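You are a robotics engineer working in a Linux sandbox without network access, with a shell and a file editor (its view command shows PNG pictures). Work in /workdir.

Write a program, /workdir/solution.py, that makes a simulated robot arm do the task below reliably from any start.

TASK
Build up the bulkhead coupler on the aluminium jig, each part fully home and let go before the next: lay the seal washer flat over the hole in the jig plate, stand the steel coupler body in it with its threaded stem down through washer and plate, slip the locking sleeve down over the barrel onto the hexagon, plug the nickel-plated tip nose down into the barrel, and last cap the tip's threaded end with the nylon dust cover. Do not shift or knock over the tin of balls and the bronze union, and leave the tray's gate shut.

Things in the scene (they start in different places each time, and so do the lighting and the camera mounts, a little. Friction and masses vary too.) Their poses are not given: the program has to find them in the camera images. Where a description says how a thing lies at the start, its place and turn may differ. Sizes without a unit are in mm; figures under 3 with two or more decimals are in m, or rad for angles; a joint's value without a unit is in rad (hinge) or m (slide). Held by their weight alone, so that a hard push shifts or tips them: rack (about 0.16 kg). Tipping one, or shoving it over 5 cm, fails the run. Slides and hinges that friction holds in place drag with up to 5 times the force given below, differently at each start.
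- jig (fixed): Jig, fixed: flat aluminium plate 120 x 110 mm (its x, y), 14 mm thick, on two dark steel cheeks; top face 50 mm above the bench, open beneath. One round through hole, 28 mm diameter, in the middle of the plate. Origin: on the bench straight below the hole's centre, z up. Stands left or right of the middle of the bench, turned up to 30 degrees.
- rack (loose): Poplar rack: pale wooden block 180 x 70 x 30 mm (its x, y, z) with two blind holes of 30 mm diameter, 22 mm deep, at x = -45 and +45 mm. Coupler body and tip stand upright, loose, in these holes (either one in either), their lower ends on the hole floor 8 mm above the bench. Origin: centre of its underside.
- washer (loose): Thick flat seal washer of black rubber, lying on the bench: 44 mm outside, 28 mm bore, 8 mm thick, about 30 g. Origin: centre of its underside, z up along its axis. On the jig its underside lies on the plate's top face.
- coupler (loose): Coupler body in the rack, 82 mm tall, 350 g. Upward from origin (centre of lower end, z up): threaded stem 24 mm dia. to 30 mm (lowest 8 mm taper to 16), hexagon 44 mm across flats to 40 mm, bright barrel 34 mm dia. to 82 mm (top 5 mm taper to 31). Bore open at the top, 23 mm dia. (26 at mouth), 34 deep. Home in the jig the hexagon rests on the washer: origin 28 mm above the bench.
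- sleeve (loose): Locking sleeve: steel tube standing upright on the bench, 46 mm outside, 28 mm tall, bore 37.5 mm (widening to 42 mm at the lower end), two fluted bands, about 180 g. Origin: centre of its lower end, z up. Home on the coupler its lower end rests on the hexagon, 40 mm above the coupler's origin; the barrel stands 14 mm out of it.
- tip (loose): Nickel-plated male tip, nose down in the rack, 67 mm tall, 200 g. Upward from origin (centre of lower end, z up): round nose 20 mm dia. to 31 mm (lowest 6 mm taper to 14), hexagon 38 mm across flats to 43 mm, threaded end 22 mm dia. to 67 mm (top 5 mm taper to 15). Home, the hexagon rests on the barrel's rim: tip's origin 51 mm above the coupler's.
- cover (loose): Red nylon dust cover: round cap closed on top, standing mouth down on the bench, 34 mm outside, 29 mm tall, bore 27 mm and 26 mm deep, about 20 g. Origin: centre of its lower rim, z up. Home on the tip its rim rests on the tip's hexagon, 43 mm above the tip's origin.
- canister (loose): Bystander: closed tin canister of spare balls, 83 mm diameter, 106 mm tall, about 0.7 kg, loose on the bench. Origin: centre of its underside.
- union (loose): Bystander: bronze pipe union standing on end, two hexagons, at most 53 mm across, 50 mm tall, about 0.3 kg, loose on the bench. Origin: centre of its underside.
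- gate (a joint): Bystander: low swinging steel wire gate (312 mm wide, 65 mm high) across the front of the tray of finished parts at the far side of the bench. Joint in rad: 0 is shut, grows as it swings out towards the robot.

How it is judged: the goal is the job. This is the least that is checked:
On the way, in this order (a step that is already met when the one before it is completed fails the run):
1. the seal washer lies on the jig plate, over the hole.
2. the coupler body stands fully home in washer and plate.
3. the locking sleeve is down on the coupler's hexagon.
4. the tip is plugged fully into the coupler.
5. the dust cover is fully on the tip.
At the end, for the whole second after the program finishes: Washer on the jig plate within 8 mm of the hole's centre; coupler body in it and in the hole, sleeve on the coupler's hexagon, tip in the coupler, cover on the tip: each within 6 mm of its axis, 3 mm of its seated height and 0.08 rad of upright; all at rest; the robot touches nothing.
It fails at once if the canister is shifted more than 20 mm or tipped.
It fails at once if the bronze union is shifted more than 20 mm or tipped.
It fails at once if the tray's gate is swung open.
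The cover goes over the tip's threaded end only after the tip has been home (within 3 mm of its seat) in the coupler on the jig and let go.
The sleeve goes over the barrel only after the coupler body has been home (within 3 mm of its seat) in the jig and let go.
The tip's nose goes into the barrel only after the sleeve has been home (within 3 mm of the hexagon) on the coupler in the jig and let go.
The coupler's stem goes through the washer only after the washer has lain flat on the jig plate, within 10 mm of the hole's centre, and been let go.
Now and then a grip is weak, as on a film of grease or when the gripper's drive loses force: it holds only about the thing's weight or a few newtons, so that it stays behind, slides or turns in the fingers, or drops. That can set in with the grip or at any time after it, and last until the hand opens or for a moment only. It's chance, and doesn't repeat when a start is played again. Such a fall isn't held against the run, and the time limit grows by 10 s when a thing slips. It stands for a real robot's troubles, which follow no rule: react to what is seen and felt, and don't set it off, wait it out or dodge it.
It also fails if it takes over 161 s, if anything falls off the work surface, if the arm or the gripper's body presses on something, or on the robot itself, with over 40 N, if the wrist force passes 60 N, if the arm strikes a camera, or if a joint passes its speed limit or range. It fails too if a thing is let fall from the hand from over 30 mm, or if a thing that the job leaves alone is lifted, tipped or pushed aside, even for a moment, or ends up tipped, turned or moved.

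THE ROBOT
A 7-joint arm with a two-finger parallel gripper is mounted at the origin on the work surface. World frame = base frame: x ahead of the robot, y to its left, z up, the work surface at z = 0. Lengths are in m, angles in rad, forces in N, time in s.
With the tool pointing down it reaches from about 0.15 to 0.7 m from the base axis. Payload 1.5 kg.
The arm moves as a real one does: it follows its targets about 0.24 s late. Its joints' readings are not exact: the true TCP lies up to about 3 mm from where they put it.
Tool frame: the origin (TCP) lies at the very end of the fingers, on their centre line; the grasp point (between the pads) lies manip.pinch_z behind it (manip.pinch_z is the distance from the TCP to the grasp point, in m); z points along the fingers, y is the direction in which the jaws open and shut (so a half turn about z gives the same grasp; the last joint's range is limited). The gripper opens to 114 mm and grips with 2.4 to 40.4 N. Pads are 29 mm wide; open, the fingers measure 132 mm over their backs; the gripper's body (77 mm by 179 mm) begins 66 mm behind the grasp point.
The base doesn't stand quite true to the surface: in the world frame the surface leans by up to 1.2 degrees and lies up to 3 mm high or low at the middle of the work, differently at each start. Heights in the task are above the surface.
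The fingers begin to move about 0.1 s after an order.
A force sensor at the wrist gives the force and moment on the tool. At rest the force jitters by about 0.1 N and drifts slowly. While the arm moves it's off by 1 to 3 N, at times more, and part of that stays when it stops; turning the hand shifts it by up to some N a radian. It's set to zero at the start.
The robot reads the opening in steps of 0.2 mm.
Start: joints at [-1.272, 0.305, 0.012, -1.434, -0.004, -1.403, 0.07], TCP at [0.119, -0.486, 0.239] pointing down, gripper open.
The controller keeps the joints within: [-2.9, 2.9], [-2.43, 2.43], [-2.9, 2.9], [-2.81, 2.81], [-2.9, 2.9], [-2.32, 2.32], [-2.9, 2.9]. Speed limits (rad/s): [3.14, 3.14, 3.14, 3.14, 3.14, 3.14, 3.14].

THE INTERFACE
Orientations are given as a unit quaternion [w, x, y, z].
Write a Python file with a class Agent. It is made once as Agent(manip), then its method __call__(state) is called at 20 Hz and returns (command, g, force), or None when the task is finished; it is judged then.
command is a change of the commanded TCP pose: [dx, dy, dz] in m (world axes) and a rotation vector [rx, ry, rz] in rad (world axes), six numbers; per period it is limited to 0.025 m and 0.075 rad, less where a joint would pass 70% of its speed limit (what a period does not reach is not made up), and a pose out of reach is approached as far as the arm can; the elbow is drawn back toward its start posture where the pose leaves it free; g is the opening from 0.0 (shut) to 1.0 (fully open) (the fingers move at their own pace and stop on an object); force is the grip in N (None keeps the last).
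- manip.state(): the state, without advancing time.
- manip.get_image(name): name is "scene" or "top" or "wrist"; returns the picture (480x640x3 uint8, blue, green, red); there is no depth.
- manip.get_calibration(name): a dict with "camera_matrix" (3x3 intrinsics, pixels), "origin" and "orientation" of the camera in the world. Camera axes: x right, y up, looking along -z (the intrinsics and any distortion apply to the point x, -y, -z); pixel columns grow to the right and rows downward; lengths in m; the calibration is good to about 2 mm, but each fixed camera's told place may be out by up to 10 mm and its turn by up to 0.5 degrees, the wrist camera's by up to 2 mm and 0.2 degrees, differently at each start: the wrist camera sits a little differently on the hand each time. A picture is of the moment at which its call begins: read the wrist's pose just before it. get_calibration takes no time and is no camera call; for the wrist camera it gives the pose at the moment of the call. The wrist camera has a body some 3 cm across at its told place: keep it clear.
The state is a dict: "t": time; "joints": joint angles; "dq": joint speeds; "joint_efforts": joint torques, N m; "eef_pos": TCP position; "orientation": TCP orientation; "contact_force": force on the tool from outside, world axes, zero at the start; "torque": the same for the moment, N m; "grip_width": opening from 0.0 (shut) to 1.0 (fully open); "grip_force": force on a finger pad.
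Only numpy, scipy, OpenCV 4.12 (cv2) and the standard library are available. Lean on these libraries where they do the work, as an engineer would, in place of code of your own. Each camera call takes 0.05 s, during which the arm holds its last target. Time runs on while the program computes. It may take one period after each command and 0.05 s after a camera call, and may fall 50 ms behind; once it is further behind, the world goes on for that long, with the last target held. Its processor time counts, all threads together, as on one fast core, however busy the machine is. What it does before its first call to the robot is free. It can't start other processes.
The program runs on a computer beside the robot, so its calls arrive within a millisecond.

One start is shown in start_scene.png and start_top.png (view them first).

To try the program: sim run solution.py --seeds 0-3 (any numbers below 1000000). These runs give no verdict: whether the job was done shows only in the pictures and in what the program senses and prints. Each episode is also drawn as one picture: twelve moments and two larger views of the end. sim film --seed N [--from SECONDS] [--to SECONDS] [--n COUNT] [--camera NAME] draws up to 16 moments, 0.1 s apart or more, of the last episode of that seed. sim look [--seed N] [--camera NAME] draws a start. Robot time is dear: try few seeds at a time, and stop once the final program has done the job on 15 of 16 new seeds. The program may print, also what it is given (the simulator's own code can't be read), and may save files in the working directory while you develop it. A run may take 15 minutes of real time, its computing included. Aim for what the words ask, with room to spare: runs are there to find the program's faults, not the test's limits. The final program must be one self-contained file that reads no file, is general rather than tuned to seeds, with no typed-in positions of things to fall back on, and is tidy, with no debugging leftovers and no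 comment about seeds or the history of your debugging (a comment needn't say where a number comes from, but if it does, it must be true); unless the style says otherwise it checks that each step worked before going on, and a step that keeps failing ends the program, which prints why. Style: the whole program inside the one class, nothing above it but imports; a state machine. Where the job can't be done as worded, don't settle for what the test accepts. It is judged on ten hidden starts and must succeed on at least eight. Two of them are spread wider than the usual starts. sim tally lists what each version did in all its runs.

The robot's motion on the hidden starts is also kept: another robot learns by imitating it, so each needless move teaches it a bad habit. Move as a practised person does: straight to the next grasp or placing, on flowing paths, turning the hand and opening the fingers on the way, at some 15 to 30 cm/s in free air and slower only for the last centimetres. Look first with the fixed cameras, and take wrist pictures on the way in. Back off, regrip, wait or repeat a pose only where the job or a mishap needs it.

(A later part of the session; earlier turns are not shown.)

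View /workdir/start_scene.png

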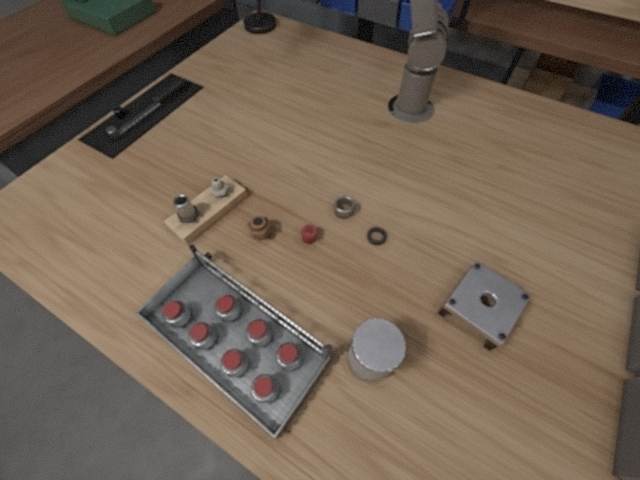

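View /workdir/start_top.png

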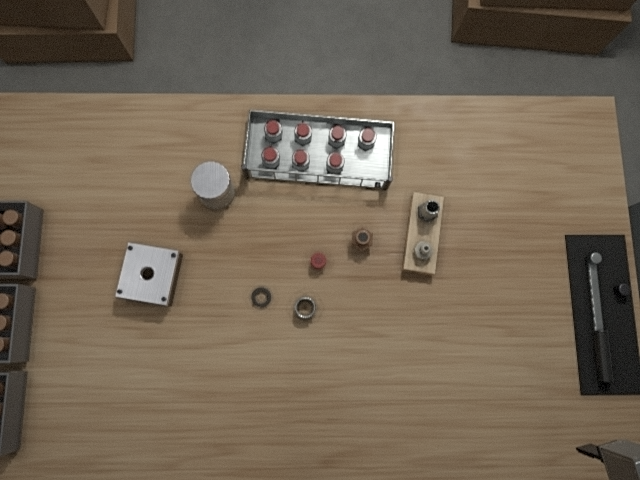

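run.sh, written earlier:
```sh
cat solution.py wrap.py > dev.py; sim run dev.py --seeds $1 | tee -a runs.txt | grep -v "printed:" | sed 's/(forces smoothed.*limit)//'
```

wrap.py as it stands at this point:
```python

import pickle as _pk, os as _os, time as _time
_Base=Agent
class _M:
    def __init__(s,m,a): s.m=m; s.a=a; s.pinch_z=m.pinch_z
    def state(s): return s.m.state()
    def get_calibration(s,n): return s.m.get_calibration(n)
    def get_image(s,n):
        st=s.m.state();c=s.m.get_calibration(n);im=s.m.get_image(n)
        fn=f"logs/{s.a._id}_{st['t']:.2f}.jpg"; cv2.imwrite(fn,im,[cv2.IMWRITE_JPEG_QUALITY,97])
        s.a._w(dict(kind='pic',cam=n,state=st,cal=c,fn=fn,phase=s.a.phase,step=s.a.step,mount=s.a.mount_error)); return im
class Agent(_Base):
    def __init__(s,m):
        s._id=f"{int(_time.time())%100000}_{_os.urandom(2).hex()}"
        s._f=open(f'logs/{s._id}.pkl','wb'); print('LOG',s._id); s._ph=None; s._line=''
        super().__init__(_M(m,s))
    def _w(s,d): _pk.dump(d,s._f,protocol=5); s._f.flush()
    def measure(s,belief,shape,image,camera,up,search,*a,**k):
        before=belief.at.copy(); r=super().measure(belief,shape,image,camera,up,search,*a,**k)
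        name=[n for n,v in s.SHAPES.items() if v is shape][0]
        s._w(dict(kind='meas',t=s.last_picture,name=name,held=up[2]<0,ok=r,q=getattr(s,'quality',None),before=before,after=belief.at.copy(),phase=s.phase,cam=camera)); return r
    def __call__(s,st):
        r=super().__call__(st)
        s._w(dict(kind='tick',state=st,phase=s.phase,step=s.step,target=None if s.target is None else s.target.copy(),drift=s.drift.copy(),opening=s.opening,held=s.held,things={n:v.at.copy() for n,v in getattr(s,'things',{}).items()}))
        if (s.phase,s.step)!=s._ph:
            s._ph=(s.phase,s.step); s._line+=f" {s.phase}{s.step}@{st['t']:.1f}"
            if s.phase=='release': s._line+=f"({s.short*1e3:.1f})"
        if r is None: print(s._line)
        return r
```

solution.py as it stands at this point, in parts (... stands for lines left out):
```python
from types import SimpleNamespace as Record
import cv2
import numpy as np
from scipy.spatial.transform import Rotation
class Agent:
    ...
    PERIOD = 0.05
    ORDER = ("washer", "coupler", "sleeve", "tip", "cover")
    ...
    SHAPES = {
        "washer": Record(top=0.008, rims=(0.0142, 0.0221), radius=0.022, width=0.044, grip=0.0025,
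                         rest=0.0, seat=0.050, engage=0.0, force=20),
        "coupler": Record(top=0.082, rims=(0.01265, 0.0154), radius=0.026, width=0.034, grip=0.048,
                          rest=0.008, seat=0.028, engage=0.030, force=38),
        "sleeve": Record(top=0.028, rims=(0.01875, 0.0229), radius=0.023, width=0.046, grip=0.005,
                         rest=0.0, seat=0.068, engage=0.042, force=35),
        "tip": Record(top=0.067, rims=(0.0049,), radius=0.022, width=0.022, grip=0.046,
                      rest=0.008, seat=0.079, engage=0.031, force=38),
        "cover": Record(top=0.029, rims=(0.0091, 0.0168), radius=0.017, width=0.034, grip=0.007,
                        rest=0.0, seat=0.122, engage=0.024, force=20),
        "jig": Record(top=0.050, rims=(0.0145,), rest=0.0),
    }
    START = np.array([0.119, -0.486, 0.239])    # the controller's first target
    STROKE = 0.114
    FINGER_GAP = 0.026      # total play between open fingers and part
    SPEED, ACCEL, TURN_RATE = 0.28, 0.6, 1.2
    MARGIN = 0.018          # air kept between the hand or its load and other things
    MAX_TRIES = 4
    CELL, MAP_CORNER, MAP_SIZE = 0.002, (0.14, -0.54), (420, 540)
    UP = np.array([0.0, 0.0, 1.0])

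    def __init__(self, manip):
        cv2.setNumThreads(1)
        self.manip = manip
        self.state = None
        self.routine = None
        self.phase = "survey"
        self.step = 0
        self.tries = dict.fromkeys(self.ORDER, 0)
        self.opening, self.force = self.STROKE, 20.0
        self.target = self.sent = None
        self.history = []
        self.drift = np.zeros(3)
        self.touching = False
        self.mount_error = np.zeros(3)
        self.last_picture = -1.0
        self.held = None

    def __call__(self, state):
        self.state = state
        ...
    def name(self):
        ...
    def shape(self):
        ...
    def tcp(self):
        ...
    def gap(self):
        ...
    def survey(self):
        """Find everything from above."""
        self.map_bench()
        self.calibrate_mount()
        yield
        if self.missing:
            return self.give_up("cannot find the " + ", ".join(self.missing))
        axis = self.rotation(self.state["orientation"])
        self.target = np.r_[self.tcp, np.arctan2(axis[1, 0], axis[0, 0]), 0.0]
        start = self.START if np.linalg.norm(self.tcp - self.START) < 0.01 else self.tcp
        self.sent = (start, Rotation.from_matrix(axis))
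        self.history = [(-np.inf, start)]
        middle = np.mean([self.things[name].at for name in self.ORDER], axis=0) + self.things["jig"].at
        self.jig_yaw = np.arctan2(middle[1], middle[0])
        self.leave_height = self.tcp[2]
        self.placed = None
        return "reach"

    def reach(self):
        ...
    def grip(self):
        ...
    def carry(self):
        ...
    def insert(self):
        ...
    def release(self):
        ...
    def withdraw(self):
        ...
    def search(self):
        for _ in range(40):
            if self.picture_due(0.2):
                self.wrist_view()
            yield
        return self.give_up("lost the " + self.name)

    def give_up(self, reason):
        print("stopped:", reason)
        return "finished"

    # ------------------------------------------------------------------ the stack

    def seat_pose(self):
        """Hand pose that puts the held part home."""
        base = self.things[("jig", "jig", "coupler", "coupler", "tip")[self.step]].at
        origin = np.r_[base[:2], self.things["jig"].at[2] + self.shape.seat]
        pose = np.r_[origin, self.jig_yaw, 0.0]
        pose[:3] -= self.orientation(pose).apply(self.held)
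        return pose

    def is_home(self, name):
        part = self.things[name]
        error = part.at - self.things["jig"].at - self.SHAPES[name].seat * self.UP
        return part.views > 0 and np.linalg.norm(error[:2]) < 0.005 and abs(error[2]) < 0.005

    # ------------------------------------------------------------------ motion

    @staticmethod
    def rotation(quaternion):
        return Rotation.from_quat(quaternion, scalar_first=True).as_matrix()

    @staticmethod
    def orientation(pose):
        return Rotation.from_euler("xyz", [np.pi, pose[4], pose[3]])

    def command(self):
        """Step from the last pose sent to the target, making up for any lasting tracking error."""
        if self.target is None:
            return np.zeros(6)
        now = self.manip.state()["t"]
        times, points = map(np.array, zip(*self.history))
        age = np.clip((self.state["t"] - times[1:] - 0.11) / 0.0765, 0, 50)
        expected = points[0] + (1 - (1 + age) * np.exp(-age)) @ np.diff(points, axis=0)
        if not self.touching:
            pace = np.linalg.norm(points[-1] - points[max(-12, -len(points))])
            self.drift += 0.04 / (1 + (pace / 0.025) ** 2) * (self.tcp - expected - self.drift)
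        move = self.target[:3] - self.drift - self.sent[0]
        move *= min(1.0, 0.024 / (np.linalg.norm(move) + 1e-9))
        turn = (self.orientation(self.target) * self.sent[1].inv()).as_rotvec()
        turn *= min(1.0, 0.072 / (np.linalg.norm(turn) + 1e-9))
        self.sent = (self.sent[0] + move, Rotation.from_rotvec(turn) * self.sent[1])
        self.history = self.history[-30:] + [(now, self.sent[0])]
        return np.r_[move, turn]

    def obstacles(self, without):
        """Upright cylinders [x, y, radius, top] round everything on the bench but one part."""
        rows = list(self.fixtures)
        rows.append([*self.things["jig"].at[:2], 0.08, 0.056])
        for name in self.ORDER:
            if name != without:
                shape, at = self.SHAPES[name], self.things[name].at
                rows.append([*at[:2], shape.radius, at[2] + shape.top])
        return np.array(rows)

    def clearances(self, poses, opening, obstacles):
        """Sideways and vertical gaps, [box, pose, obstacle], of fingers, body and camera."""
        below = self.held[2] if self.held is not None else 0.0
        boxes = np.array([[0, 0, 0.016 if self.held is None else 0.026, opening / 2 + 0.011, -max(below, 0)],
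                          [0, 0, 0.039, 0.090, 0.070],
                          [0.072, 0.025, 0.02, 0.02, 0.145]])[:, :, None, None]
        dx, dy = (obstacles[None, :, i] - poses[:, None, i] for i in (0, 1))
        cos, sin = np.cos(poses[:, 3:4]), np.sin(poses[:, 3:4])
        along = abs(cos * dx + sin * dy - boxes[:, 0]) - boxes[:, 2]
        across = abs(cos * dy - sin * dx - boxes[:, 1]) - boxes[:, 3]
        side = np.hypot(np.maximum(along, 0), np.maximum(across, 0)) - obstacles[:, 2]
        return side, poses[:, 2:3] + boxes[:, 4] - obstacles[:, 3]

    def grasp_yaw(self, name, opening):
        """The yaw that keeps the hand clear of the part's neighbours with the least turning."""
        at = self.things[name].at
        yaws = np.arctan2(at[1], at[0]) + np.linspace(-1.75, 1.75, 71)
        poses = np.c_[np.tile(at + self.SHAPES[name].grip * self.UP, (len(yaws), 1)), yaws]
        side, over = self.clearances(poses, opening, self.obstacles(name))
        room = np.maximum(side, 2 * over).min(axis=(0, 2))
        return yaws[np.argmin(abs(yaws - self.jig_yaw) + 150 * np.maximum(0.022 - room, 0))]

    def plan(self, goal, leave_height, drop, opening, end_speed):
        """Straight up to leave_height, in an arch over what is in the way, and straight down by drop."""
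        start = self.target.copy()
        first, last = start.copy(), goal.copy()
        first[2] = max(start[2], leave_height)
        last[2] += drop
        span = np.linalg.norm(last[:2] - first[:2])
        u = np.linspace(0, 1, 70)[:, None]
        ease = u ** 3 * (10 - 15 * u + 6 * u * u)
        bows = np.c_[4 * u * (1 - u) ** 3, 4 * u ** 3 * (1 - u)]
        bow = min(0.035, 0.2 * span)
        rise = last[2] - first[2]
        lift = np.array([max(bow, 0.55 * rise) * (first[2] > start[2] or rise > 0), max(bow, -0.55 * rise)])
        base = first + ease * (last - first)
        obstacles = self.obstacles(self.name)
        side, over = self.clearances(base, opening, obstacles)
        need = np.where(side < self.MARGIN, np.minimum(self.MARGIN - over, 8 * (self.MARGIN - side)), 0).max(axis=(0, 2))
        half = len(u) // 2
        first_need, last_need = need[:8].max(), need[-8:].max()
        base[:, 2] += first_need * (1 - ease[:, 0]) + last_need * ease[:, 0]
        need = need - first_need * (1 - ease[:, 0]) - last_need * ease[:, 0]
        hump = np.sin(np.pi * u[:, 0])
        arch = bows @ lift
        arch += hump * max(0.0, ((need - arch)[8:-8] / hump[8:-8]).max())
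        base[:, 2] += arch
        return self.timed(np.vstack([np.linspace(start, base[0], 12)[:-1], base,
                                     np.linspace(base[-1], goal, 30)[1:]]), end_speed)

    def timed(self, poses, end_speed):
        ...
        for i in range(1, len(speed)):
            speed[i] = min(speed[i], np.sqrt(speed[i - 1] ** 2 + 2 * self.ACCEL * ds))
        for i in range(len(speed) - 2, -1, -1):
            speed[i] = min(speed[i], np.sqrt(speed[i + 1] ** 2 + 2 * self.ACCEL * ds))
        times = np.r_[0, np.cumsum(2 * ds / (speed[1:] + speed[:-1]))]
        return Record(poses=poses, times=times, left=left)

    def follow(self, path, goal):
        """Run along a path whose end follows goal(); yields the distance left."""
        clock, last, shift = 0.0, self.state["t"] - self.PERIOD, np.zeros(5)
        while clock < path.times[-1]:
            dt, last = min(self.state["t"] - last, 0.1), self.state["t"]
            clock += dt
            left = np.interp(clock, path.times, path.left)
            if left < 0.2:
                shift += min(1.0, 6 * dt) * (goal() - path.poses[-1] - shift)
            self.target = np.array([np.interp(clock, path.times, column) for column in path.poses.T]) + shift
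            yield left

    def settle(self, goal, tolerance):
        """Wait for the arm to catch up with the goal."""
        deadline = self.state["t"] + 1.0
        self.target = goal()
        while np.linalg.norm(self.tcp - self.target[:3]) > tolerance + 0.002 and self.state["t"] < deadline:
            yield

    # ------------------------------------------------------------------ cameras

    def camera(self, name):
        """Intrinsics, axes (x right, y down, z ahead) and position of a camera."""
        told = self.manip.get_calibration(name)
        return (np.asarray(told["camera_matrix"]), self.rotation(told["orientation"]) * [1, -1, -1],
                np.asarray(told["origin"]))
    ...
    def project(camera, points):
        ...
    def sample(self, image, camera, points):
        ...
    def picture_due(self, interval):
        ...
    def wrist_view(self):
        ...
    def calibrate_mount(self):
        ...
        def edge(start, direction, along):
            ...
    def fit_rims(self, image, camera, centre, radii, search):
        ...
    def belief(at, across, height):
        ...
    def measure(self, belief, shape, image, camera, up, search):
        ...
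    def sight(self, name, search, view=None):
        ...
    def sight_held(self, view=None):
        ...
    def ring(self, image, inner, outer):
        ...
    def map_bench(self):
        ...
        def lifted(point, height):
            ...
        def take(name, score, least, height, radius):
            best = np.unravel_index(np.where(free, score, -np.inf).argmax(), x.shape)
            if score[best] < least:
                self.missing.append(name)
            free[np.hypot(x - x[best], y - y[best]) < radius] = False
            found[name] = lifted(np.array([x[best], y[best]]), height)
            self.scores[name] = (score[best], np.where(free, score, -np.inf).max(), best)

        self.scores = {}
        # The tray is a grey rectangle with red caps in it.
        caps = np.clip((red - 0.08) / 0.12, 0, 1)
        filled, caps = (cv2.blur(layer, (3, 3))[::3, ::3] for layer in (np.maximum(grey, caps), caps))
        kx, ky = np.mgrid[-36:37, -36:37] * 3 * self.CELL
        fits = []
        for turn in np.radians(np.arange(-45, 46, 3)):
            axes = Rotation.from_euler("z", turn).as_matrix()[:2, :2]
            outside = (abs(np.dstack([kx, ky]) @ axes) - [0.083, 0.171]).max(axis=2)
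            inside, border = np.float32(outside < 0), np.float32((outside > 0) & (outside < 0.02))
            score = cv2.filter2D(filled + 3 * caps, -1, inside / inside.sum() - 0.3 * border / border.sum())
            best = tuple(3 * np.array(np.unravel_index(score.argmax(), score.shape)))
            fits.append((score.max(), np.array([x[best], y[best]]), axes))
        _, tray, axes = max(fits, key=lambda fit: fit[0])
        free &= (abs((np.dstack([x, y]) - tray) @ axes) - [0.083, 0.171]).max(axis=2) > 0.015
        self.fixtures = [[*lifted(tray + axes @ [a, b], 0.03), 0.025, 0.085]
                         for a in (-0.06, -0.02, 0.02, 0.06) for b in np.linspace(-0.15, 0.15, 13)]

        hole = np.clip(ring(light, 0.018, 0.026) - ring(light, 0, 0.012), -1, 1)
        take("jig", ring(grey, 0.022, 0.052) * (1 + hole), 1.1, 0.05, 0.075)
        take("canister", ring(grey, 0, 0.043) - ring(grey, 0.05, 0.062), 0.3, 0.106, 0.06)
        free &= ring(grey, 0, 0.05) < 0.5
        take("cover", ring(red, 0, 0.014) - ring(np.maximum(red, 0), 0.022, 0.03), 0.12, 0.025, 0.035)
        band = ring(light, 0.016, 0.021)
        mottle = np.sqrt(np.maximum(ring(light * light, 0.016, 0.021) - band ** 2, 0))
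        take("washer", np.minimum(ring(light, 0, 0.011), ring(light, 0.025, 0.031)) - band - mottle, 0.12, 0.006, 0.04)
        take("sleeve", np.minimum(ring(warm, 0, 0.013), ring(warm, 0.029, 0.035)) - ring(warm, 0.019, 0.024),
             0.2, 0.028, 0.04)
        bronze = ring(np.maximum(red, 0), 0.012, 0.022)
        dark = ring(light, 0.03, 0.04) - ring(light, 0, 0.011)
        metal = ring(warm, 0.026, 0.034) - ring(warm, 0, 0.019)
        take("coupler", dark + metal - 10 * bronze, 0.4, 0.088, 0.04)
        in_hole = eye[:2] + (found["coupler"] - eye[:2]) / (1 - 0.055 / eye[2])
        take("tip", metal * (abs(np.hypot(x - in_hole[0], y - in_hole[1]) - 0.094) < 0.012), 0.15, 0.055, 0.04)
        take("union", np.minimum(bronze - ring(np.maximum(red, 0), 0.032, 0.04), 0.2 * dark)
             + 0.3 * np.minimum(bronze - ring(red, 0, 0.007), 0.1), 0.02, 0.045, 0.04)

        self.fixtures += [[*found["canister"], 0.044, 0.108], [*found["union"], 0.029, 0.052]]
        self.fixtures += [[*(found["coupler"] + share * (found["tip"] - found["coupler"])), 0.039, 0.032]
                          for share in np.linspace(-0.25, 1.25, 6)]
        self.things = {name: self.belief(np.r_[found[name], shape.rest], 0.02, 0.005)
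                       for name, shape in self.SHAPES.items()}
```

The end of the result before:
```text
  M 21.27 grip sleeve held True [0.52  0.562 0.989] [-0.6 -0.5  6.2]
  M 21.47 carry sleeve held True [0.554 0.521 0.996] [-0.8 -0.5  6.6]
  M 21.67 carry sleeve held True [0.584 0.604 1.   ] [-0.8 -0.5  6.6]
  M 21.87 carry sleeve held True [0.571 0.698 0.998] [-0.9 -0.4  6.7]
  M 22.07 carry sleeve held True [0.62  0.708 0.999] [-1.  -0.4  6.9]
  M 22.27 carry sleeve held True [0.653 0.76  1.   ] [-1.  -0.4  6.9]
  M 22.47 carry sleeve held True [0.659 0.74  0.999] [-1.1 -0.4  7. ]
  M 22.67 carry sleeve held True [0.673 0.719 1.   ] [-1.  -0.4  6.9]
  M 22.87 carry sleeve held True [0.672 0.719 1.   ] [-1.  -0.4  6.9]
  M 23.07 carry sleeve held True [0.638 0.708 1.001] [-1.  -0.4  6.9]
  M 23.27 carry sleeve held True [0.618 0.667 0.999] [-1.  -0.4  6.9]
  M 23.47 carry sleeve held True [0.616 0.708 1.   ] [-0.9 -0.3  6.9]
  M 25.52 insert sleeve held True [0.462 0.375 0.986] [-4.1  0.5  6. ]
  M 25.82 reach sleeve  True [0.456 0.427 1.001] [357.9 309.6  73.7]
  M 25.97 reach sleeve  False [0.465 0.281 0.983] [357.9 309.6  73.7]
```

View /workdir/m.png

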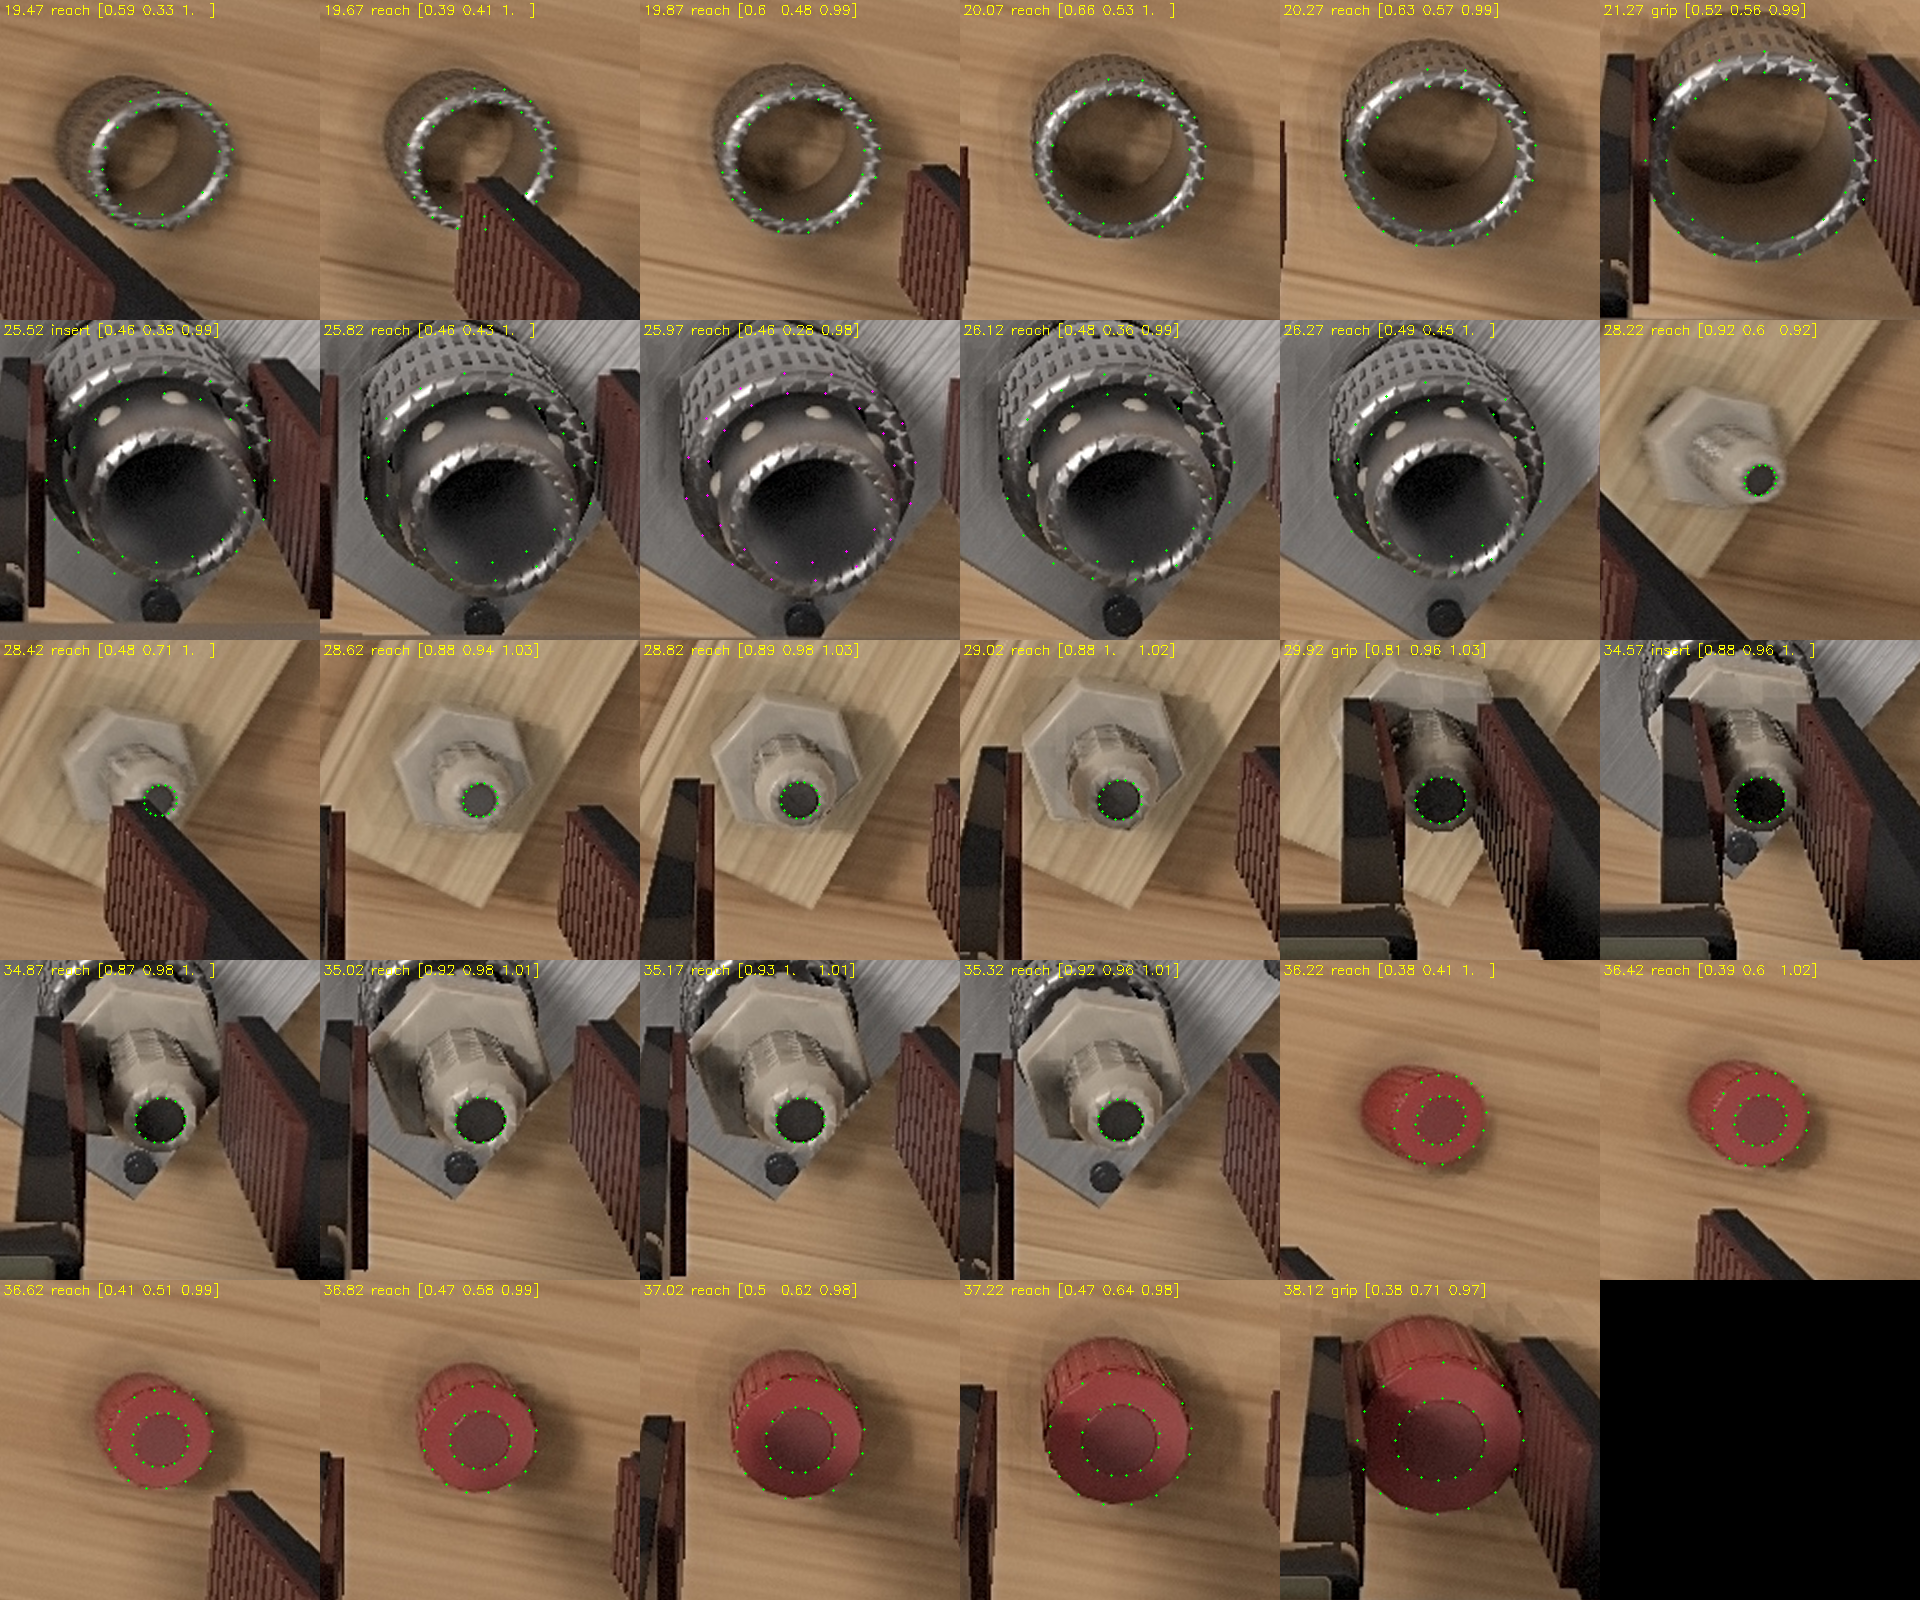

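```bash
cd /workdir; python3 - <<'E'
s=open('solution.py').read()
def between(a,b,new):
    global s
    i=s.index(a);j=s.index(b,i);s=s[:i]+new+s[j:]
between('        middle = np.mean(','    def give_up(','''        # At the jig the hand is turned so that the camera leads the washer in and sees the hole.
        jig, washer = self.things["jig"].at, self.things["washer"].at
        course = np.arctan2(jig[1] - washer[1], jig[0] - washer[0])
        self.jig_yaw = np.clip(0.0, course - 1.1, course + 1.1)
        self.leave_height = self.tcp[2]
        return "reach"

    def reach(self):
        """Go to the next part, checking the last one on the way out and sighting this one on the way in."""
        name, shape, part = self.name, self.shape, self.things[self.name]
        opening = shape.width + self.FINGER_GAP
        yaw = self.grasp_yaw(part.at + shape.grip * self.UP, opening)
        goal = lambda: np.r_[part.at + shape.grip * self.UP, yaw, 0.0]
        above = shape.top - shape.grip + 0.008
        for left in self.follow(self.plan(goal(), above + 0.02, opening, 0.02), goal):
            if self.unchecked:
                self.sight_stack()
                if self.tcp[2] > self.leave_height - 0.005 and not self.check_stack():
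                    self.step -= 1
                    return "search"
            else:
                self.opening = opening
                if left < 0.2 and self.tcp[2] > part.at[2] + shape.top and self.picture_due(0.2):
                    self.sight(name)
                if left < above and not part.views:
                    return "search"
            yield
        self.note_bench(name)
        return "grip"

    def grip(self):
        """Close the fingers and note where the part sits in them."""
        shape, part = self.shape, self.things[self.name]
        self.tries[self.name] += 1
        if self.tries[self.name] > self.MAX_TRIES:
            return self.give_up(f"the {self.name} is not home after {self.MAX_TRIES} grips")
        yield from self.settle(0.003)
        if not (yield from self.close(shape)):
            return "search"
        self.held = self.rotation(self.state["orientation"]).T @ (part.at - self.tcp)
        self.held[1] = 0.0
        self.first_hold = None
        self.sight_held(self.wrist_view())
        self.grip_pose = self.target.copy()
        self.leave_height = self.tcp[2] + (0.034 if shape.rest else 0.012)
        return "carry"

    def carry(self):
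        """Lift the part and bring it over its seat, watching and feeling the grip."""
        shape, jig, part = self.shape, self.things["jig"], self.things[self.name]
        goal = lambda: self.seat_pose() + np.r_[0, 0, shape.engage + 0.004, 0, 0]
        drop = 0.02 if jig.views else 0.045
        for left in self.follow(self.plan(goal(), drop, self.gap, 0.03), goal, lead=np.inf):
            weak = self.state["grip_force"] < 0.5 * shape.force or self.slide > 0.004
            if weak and np.linalg.norm(self.held_origin() - part.at) < 0.010:
                return "regrip"
            if self.dropped():
                return "search"
            if self.picture_due(0.15 if self.step == 0 else 0.25):
                view = self.wrist_view()
                self.sight_held(view)
                if self.step == 0:
                    self.sight("jig", view)
            if left < 0.025 and not jig.views:
                return "find_hole"
            yield
        self.jams = 0
        return "insert"

    def find_hole(self):
        """The hole stayed hidden on the way in: draw back until the camera sees it."""
        jig = self.things["jig"]
        back = -0.06 * np.array([np.cos(self.jig_yaw), np.sin(self.jig_yaw)])
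        yield from self.move(np.r_[jig.at + np.r_[back, 0.11], self.jig_yaw, 0.0])
        for _ in range(6):
            self.sight("jig")
            yield
        self.leave_height = 0.0
        return "carry" if jig.views else self.give_up("the wrist camera cannot find the jig's hole")

    def insert(self):
        """Lower the part until it is felt to stop, giving way sideways."""
        shape = self.shape
        yield from self.lower(self.seat_pose()[2], shape.engage)
        if self.dropped():
            return "search"
        if self.name != "sleeve":    # the barrel hides the rim of a seated sleeve
            self.sight_held(self.wrist_view())
        origin = self.held_origin()
        self.short = origin[2] - self.things["jig"].at[2] - shape.seat
        if shape.engage and self.short > 0.6 * shape.engage:
            return "unjam"
        if self.step == 0 and abs(self.short) < 0.006:
            self.things["jig"].at[2] += 0.7 * self.short
        self.things[self.name] = self.belief(origin, 0.002, 0.001)
        return "release"

    def unjam(self):
        """The part stands on the rim: lift it off and try a little to one side."""
        if self.jams == len(self.JAM_OFFSETS):
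            return self.give_up(f"the {self.name} will not go in")
        goal = self.seat_pose()
        goal[:3] += Rotation.from_euler("z", goal[3]).apply([*self.JAM_OFFSETS[self.jams], 0])
        goal[2] = self.tcp[2] + 0.009
        self.jams += 1
        yield from self.move(np.r_[self.target[:2], goal[2:]])
        yield from self.move(goal)
        yield from self.settle(0.002)
        return "insert"

    def release(self):
        """Let go; the part is checked while the hand rises."""
        yield from self.let_go()
        self.leave_height = self.things[self.name].at[2] + self.shape.top + 0.012
        self.unchecked = self.name
        if self.name == "sleeve":
            self.leave_height += 0.014
            self.things["coupler"] = self.belief(self.things["coupler"].at, 0.002, 0.0005)
        if self.step == len(self.ORDER) - 1:
            return "withdraw"
        self.step += 1
        return "reach"

    def withdraw(self):
        """Rise clear of the finished coupler and check the cover."""
        for _ in self.move(np.r_[self.target[:2], self.leave_height + 0.03, self.target[3:]]):
            self.sight_stack()
            yield
        yield from self.settle(0.005)
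        if not self.check_stack():
            return "search"
        print("all five parts are home")
        return "finished"

    def regrip(self):
        """The grip gave way as the lift began: open, see where the part stands and take it again."""
        print(f"the {self.name} slipped at the lift; gripping again")
        name, shape = self.name, self.shape
        self.target = np.r_[self.grip_pose[:2], self.tcp[2], self.grip_pose[3:]]
        yield from self.let_go()
        part = self.things[name] = self.belief(self.things[name].at, 0.005, 0.0005)
        for _ in range(4):
            yield
            self.sight(name)
        if not part.views or np.linalg.norm(part.at[:2] - self.tcp[:2]) > 0.011:
            return "search"
        yield from self.move(np.r_[part.at + shape.grip * self.UP, self.target[3:]])
        return "grip"

    def search(self):
        self.opening = self.STROKE
        self.held = None
        yield from self.move(np.r_[self.target[:2], 0.2, self.target[3:]])
        for _ in range(20):
            if self.picture_due(0.2):
                self.wrist_view()
            yield
        return self.give_up("lost the " + self.name)

''')
between('    def is_home(','    # ------------------------------------------------------------------ motion','''    def sight_stack(self):
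        """Look at the part just placed; a seated sleeve shows by the barrel standing out of it."""
        if self.picture_due(0.15):
            self.sight("coupler" if self.unchecked == "sleeve" else self.unchecked)

    def check_stack(self):
        """Whether the part just placed was felt and seen to be home."""
        name, self.unchecked = self.unchecked, None
        error = self.things[name].at - self.things["jig"].at - self.SHAPES[name].seat * self.UP
        seen = self.things["coupler" if name == "sleeve" else name].views > 0
        return seen and np.linalg.norm(error[:2]) < (0.004 if name == "washer" else 0.007) and abs(error[2]) < 0.004

    def note_bench(self, name):
        """Pass what the wrist camera found at a part on to the things seen only from above."""
        part = self.things[name]
        if self.tries[name]:
            return
        shift = part.at - part.prior
        for other in self.things.values():
            if not other.views:
                near = np.exp(-np.linalg.norm(other.at - part.at) / 0.4)
                other.at = other.prior = other.prior + shift * [1, 1, near]
        self.fixtures[:, :2] += shift[:2]

    # ------------------------------------------------------------------ the hand

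    def close(self, shape):
        """Close the fingers; returns whether they stopped on something of the right width."""
        self.opening, self.force = 0.0, shape.force
        start, before = self.state["t"], np.inf
        while self.state["t"] < start + 0.3 or before - self.gap > 0.001:
            before = self.gap
            yield
        self.grip_gap, self.slide = self.gap, 0.0
        return abs(self.gap - shape.width) < 0.004

    def let_go(self):
        self.opening = self.shape.width + self.FINGER_GAP
        while self.gap < self.opening - 0.6 * self.FINGER_GAP:
            yield
        self.held, self.touching = None, False

    def dropped(self):
        return self.gap < self.grip_gap - 0.005

    def held_origin(self):
        return self.tcp + self.rotation(self.state["orientation"]) @ self.held

    def lower(self, height, engage):
        """Go down to about the given TCP height until the load is felt to rest, yielding to side forces."""
        rest_force = np.array(self.state["contact_force"])
        clock = self.state["t"] - self.PERIOD
        self.touching = True
        while not self.dropped() and self.target[2] > height - 0.010:
            dt, clock = min(self.state["t"] - clock, 0.1), self.state["t"]
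            felt = self.state["contact_force"] - rest_force
            left = self.tcp[2] - height
            if felt[2] > (3.0 if left < 0.003 else 10.0):
                break
            if left > engage + 0.004:
                rest_force += 0.3 * np.clip(felt, -1, 1)
            speed = 0.03 if left > engage - 0.005 else 0.055
            self.target[2] -= dt * np.clip(0.014 + 4 * (self.target[2] - height), 0.014, speed)
            side = np.linalg.norm(felt[:2])
            if side > 1.5:
                self.target[:2] += dt * 0.0012 * felt[:2] * (1 - 1.5 / side)
            yield
        self.target[2] = self.tcp[2]
        yield

''')
between('    def grasp_yaw(','        side, over = self.clearances(poses, opening, self.obst','''    def grasp_yaw(self, at, opening):
        """The yaw that keeps the hand clear of the part's neighbours with the least turning."""
        yaws = np.arctan2(at[1], at[0]) + np.linspace(-1.75, 1.75, 71)
        poses = np.c_[np.tile(at, (len(yaws), 1)), yaws]
''')
s=s.replace("self.obstacles(name))","self.obstacles(self.name))")
s=s.replace("def plan(self, goal, leave_height, drop,","def plan(self, goal, drop,").replace("max(start[2], leave_height)","max(start[2], self.leave_height)").replace("        half = len(u) // 2\n","")
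s=s.replace("def follow(self, path, goal):","def follow(self, path, goal, lead=0.2):").replace("            if left < 0.2:\n                shift","            if left < lead:\n                shift")
between('    def settle(','    # ------------------------------------------------------------------ cameras','''    def move(self, goal):
        """Move in a straight line."""
        return self.follow(self.timed(np.linspace(self.target, goal, 2), 0.02), lambda: goal)

    def settle(self, tolerance):
        """Wait for the arm to catch up with its target."""
        deadline = self.state["t"] + 0.8
        while np.linalg.norm(self.tcp - self.target[:3]) > tolerance and self.state["t"] < deadline:
            yield

''')
between('    @staticmethod\n    def belief(','    def ring(','''    @staticmethod
    def belief(at, across, height):
        """A position with its prior and the information gathered from pictures."""
        return Record(at=np.array(at), prior=np.array(at), trust=np.diag(np.array([across, across, height]) ** -2.0),
                      weight=np.zeros((3, 3)), moment=np.zeros(3), views=0)

    def measure(self, belief, shape, image, camera, up, search):
        """Sharpen a belief with the bearing and the apparent size of a part's top face."""
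        found = self.fit_rims(image, camera, belief.at + shape.top * up, shape.rims, search)
        if found is None:
            return False
        if belief.views == 1 and np.linalg.norm(found[0] - belief.at - shape.top * up) > 0.006:
            belief.weight, belief.moment, belief.views = np.zeros((3, 3)), np.zeros(3), 0
        ray = (found[0] - camera[2]) / found[1]
        distance = np.linalg.norm(ray)
        along = np.outer(ray, ray) / distance ** 2
        weight = ((np.eye(3) - along) / 0.002 ** 2 + along * (max(shape.rims) / 0.00035) ** 2) / distance ** 2
        belief.weight = 0.9 * belief.weight + weight
        belief.moment = 0.9 * belief.moment + weight @ (camera[2] + ray - shape.top * up)
        belief.at = np.linalg.solve(belief.weight + belief.trust, belief.moment + belief.trust @ belief.prior)
        belief.views += 1
        return True

    def in_view(self, points):
        """Which points the wrist camera sees past the gripper and its load."""
        camera = self.camera("wrist")
        tool = self.rotation(self.state["orientation"])
        u, v = np.moveaxis(self.project(camera, points), -1, 0)
        seen = (u > 8) & (u < 632) & (v > 8) & (v < 394)
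        eye, points = (camera[2] - self.tcp) @ tool, (points - self.tcp) @ tool
        for depth in (0.0, -0.015, -0.03, -0.045):
            share = (depth - eye[2]) / (points[..., 2:] - eye[2])
            x, y, _ = np.moveaxis(eye + share * (points - eye), -1, 0)
            hidden = (x < 0.016) & (abs(abs(y) - self.gap / 2 - 0.0065) < 0.006)
            if self.held is not None:
                hidden |= np.hypot(x, y) < self.shape.radius + 0.002
            seen &= ~hidden | (share[..., 0] > 1)
        return seen

    def sight(self, name, view=None):
        """Look for a standing part, if its top is in plain view."""
        shape, part = self.SHAPES[name], self.things[name]
        angles = np.arange(16) * np.pi / 8
        rim = part.at + np.c_[np.outer(np.cos(angles), [1, 0]) + np.outer(np.sin(angles), [0, 1]),
                              np.zeros(16)] * max(shape.rims) + shape.top * self.UP
        if self.in_view(rim).mean() > 0.85:
            view = view or self.wrist_view()
            vague = part.views < 2 and part.trust[0, 0] < 0.01 ** -2
            self.measure(part, shape, view.image, view.world, self.UP, 0.028 if vague else 0.01)

    def sight_held(self, view):
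        """Track the part in the fingers: first its exact place, then any slide."""
        if self.first_hold is None:
            held = self.belief(self.held, 0.003, 0.0007)
        else:
            held = self.belief(self.first_hold, 0.001, 0.01)
            held.at = self.held + [0, 0, 0.002]
        if self.measure(held, self.shape, view.image, view.tool, -self.UP, 0.008):
            self.held = held.at
        if self.first_hold is None:
            self.first_hold = self.held
        self.slide = self.held[2] - self.first_hold[2]

''')
s=s.replace("        self.things = {name: self.belief(","        self.fixtures = np.array(self.fixtures)\n        self.things = {name: self.belief(")
s=s.replace("        self.held = None\n\n    def __call__","        self.held = None\n        self.unchecked = None\n\n    def __call__")
s=s.replace("    MAX_TRIES = 4\n","    MAX_TRIES = 6\n    JAM_OFFSETS = ((0, 0), (0.005, 0), (-0.005, 0), (0, 0.005), (0, -0.005), (0.01, 0), (-0.01, 0))\n")
s=s.replace("rims=(0.0091, 0.0168)","rims=(0.009, 0.0166)")
open('solution.py','w').write(s)
s=open('wrap.py').read()
s=s.replace("        if r is None: print(s._line)","        w=s.held is not None and st['grip_force']<0.6*s.force and s.opening==0\n        if w and not getattr(s,'_weak',0): s._line+=f\" WEAK@{st['t']:.1f}\"\n        s._weak=w\n        if r is None: print(s._line)")
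open('wrap.py','w').write(s)
E
sh run.sh 1-8
```

```text
seed 1: ran (23.56 s, 0.26 s of it while the program computed)
  peaks : {'wrist_N': 5.43, 'joint_speed': 0.23}
    LOG 27446_471e
    stopped: lost the sleeve
     survey0@0.0 reach0@0.4 grip0@3.9 carry0@4.5 insert0@6.7 release0@7.2(-0.1) reach1@7.5 grip1@11.4 carry1@12.0 insert1@15.6 release1@16.9(1.4) reach2@17.2 search2@19.5 finished2@22.3
seed 2: ran (43.45 s, 0.25 s of it while the program computed)
  peaks : {'wrist_N': 8.65, 'joint_speed': 0.31}
    LOG 27446_7561
    all five parts are home
     survey0@0.0 reach0@0.4 grip0@4.0 carry0@4.5 insert0@7.5 release0@8.0(-0.0) reach1@8.3 grip1@11.9 carry1@12.5 insert1@15.8 release1@17.2(-0.2) reach2@17.5 grip2@20.4 carry2@21.1 insert2@23.6 release2@25.1(-0.8) reach3@25.4 grip3@28.9 carry3@29.6 insert3@32.7 release3@33.9(2.8) reach4@34.2 grip4@36.9 carry4@37.5 WEAK@39.0 insert4@39.6 release4@40.8(1.5) withdraw4@41.1 finished4@42.1
seed 3: ran (43.56 s, 0.26 s of it while the program computed)
  peaks : {'wrist_N': 8.28, 'joint_speed': 0.25}
    LOG 27446_6bda
    the washer slipped at the lift; gripping again
    the cover slipped at the lift; gripping again
    all five parts are home
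     survey0@0.0 reach0@0.4 grip0@3.8 carry0@4.4 regrip0@4.7 grip0@5.5 carry0@6.0 insert0@8.3 release0@8.8(-0.1) reach1@9.1 grip1@12.4 carry1@13.0 insert1@16.1 release1@17.5(0.7) reach2@17.8 grip2@20.0 carry2@20.7 insert2@22.5 release2@24.1(-0.1) reach3@24.3 grip3@27.7 carry3@28.3 insert3@31.3 release3@32.7(1.0) reach4@33.0 grip4@35.2 carry4@35.9 regrip4@36.0 grip4@36.8 carry4@37.2 insert4@39.2 release4@40.8(0.3) withdraw4@41.1 finished4@42.3
seed 4: ran (41.48 s, 0.23 s of it while the program computed)
  peaks : {'wrist_N': 9.31, 'joint_speed': 0.24}
    LOG 27446_1f2f
    all five parts are home
     survey0@0.0 reach0@0.4 grip0@3.9 carry0@4.5 insert0@6.6 release0@7.2(-0.1) reach1@7.5 grip1@10.9 carry1@11.6 WEAK@11.8 insert1@14.7 release1@16.0(1.6) reach2@16.3 grip2@18.7 carry2@19.4 insert2@21.3 release2@22.8(1.1) reach3@23.1 grip3@26.5 carry3@27.2 insert3@30.3 release3@31.5(1.8) reach4@31.8 grip4@34.6 carry4@35.3 WEAK@37.4 insert4@37.7 release4@38.8(1.5) withdraw4@39.1 finished4@40.2
seed 5: ran (43.96 s, 0.26 s of it while the program computed)
  peaks : {'wrist_N': 10.08, 'joint_speed': 0.32}
    LOG 27487_cdcb
    all five parts are home
     survey0@0.0 reach0@0.4 grip0@4.2 carry0@4.7 insert0@7.3 release0@8.0(1.3) reach1@8.3 grip1@12.0 carry1@12.6 insert1@15.8 release1@17.1(0.3) reach2@17.4 grip2@20.0 carry2@20.6 insert2@22.6 release2@24.2(0.8) reach3@24.4 grip3@28.0 carry3@28.6 insert3@31.8 release3@33.2(-0.4) reach4@33.5 grip4@36.6 carry4@37.3 insert4@40.0 release4@41.3(-0.4) withdraw4@41.6 finished4@42.7
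seed 6: ran (41.75 s, 0.25 s of it while the program computed)
  peaks : {'wrist_N': 7.85, 'joint_speed': 0.25}
    LOG 27546_e08f
    all five parts are home
     survey0@0.0 reach0@0.4 grip0@4.3 carry0@4.8 insert0@6.8 release0@7.4(-0.6) reach1@7.7 grip1@10.9 carry1@11.6 insert1@14.4 release1@15.8(0.6) reach2@16.1 grip2@18.7 carry2@19.4 insert2@21.5 release2@23.1(-0.1) reach3@23.3 grip3@26.6 carry3@27.2 insert3@30.1 release3@31.5(0.3) reach4@31.8 grip4@34.7 carry4@35.3 insert4@37.8 WEAK@37.9 release4@39.0(0.7) withdraw4@39.4 finished4@40.5
seed 7: ran (41.7 s, 0.25 s of it while the program computed)
  peaks : {'wrist_N': 9.61, 'joint_speed': 0.34}
    LOG 27568_0053
    the cover slipped at the lift; gripping again
    all five parts are home
     survey0@0.0 reach0@0.4 grip0@3.7 carry0@4.3 insert0@6.5 release0@7.0(-0.2) reach1@7.3 grip1@10.2 carry1@10.8 insert1@13.4 release1@14.7(2.1) reach2@14.9 grip2@18.1 carry2@18.6 insert2@21.4 release2@22.9(1.2) reach3@23.1 grip3@26.3 carry3@26.9 insert3@29.6 release3@31.0(0.9) reach4@31.3 grip4@33.8 carry4@34.4 WEAK@34.5 regrip4@34.5 grip4@35.3 carry4@35.8 insert4@37.9 release4@39.0(2.6) withdraw4@39.3 finished4@40.4
seed 8: ran (35.14 s, 0.24 s of it while the program computed)
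  peaks : {'wrist_N': 12.88, 'joint_speed': 0.3}
    LOG 27579_186a
    stopped: lost the tip
     survey0@0.0 reach0@0.4 grip0@4.0 carry0@4.6 insert0@6.7 release0@7.1(1.1) reach1@7.4 grip1@10.7 carry1@11.3 insert1@14.3 release1@15.5(2.6) reach2@15.8 grip2@18.3 carry2@18.9 insert2@20.9 release2@22.4(2.9) reach3@22.6 grip3@26.2 carry3@26.8 insert3@29.9 release3@31.1(5.1) reach4@31.4 search3@32.0 finished3@33.8
seed 1 drawn, picture: /workdir/pics/film_38_1.png
seed 2 drawn, picture: /workdir/pics/film_38_2.png
seed 3 drawn, picture: /workdir/pics/film_38_3.png
seed 4 drawn, picture: /workdir/pics/film_38_4.png
seed 5 drawn, picture: /workdir/pics/film_38_5.png
seed 6 drawn, picture: /workdir/pics/film_38_6.png
seed 7 drawn, picture: /workdir/pics/film_38_7.png
seed 8 drawn, picture: /workdir/pics/film_38_8.png
8 run
```

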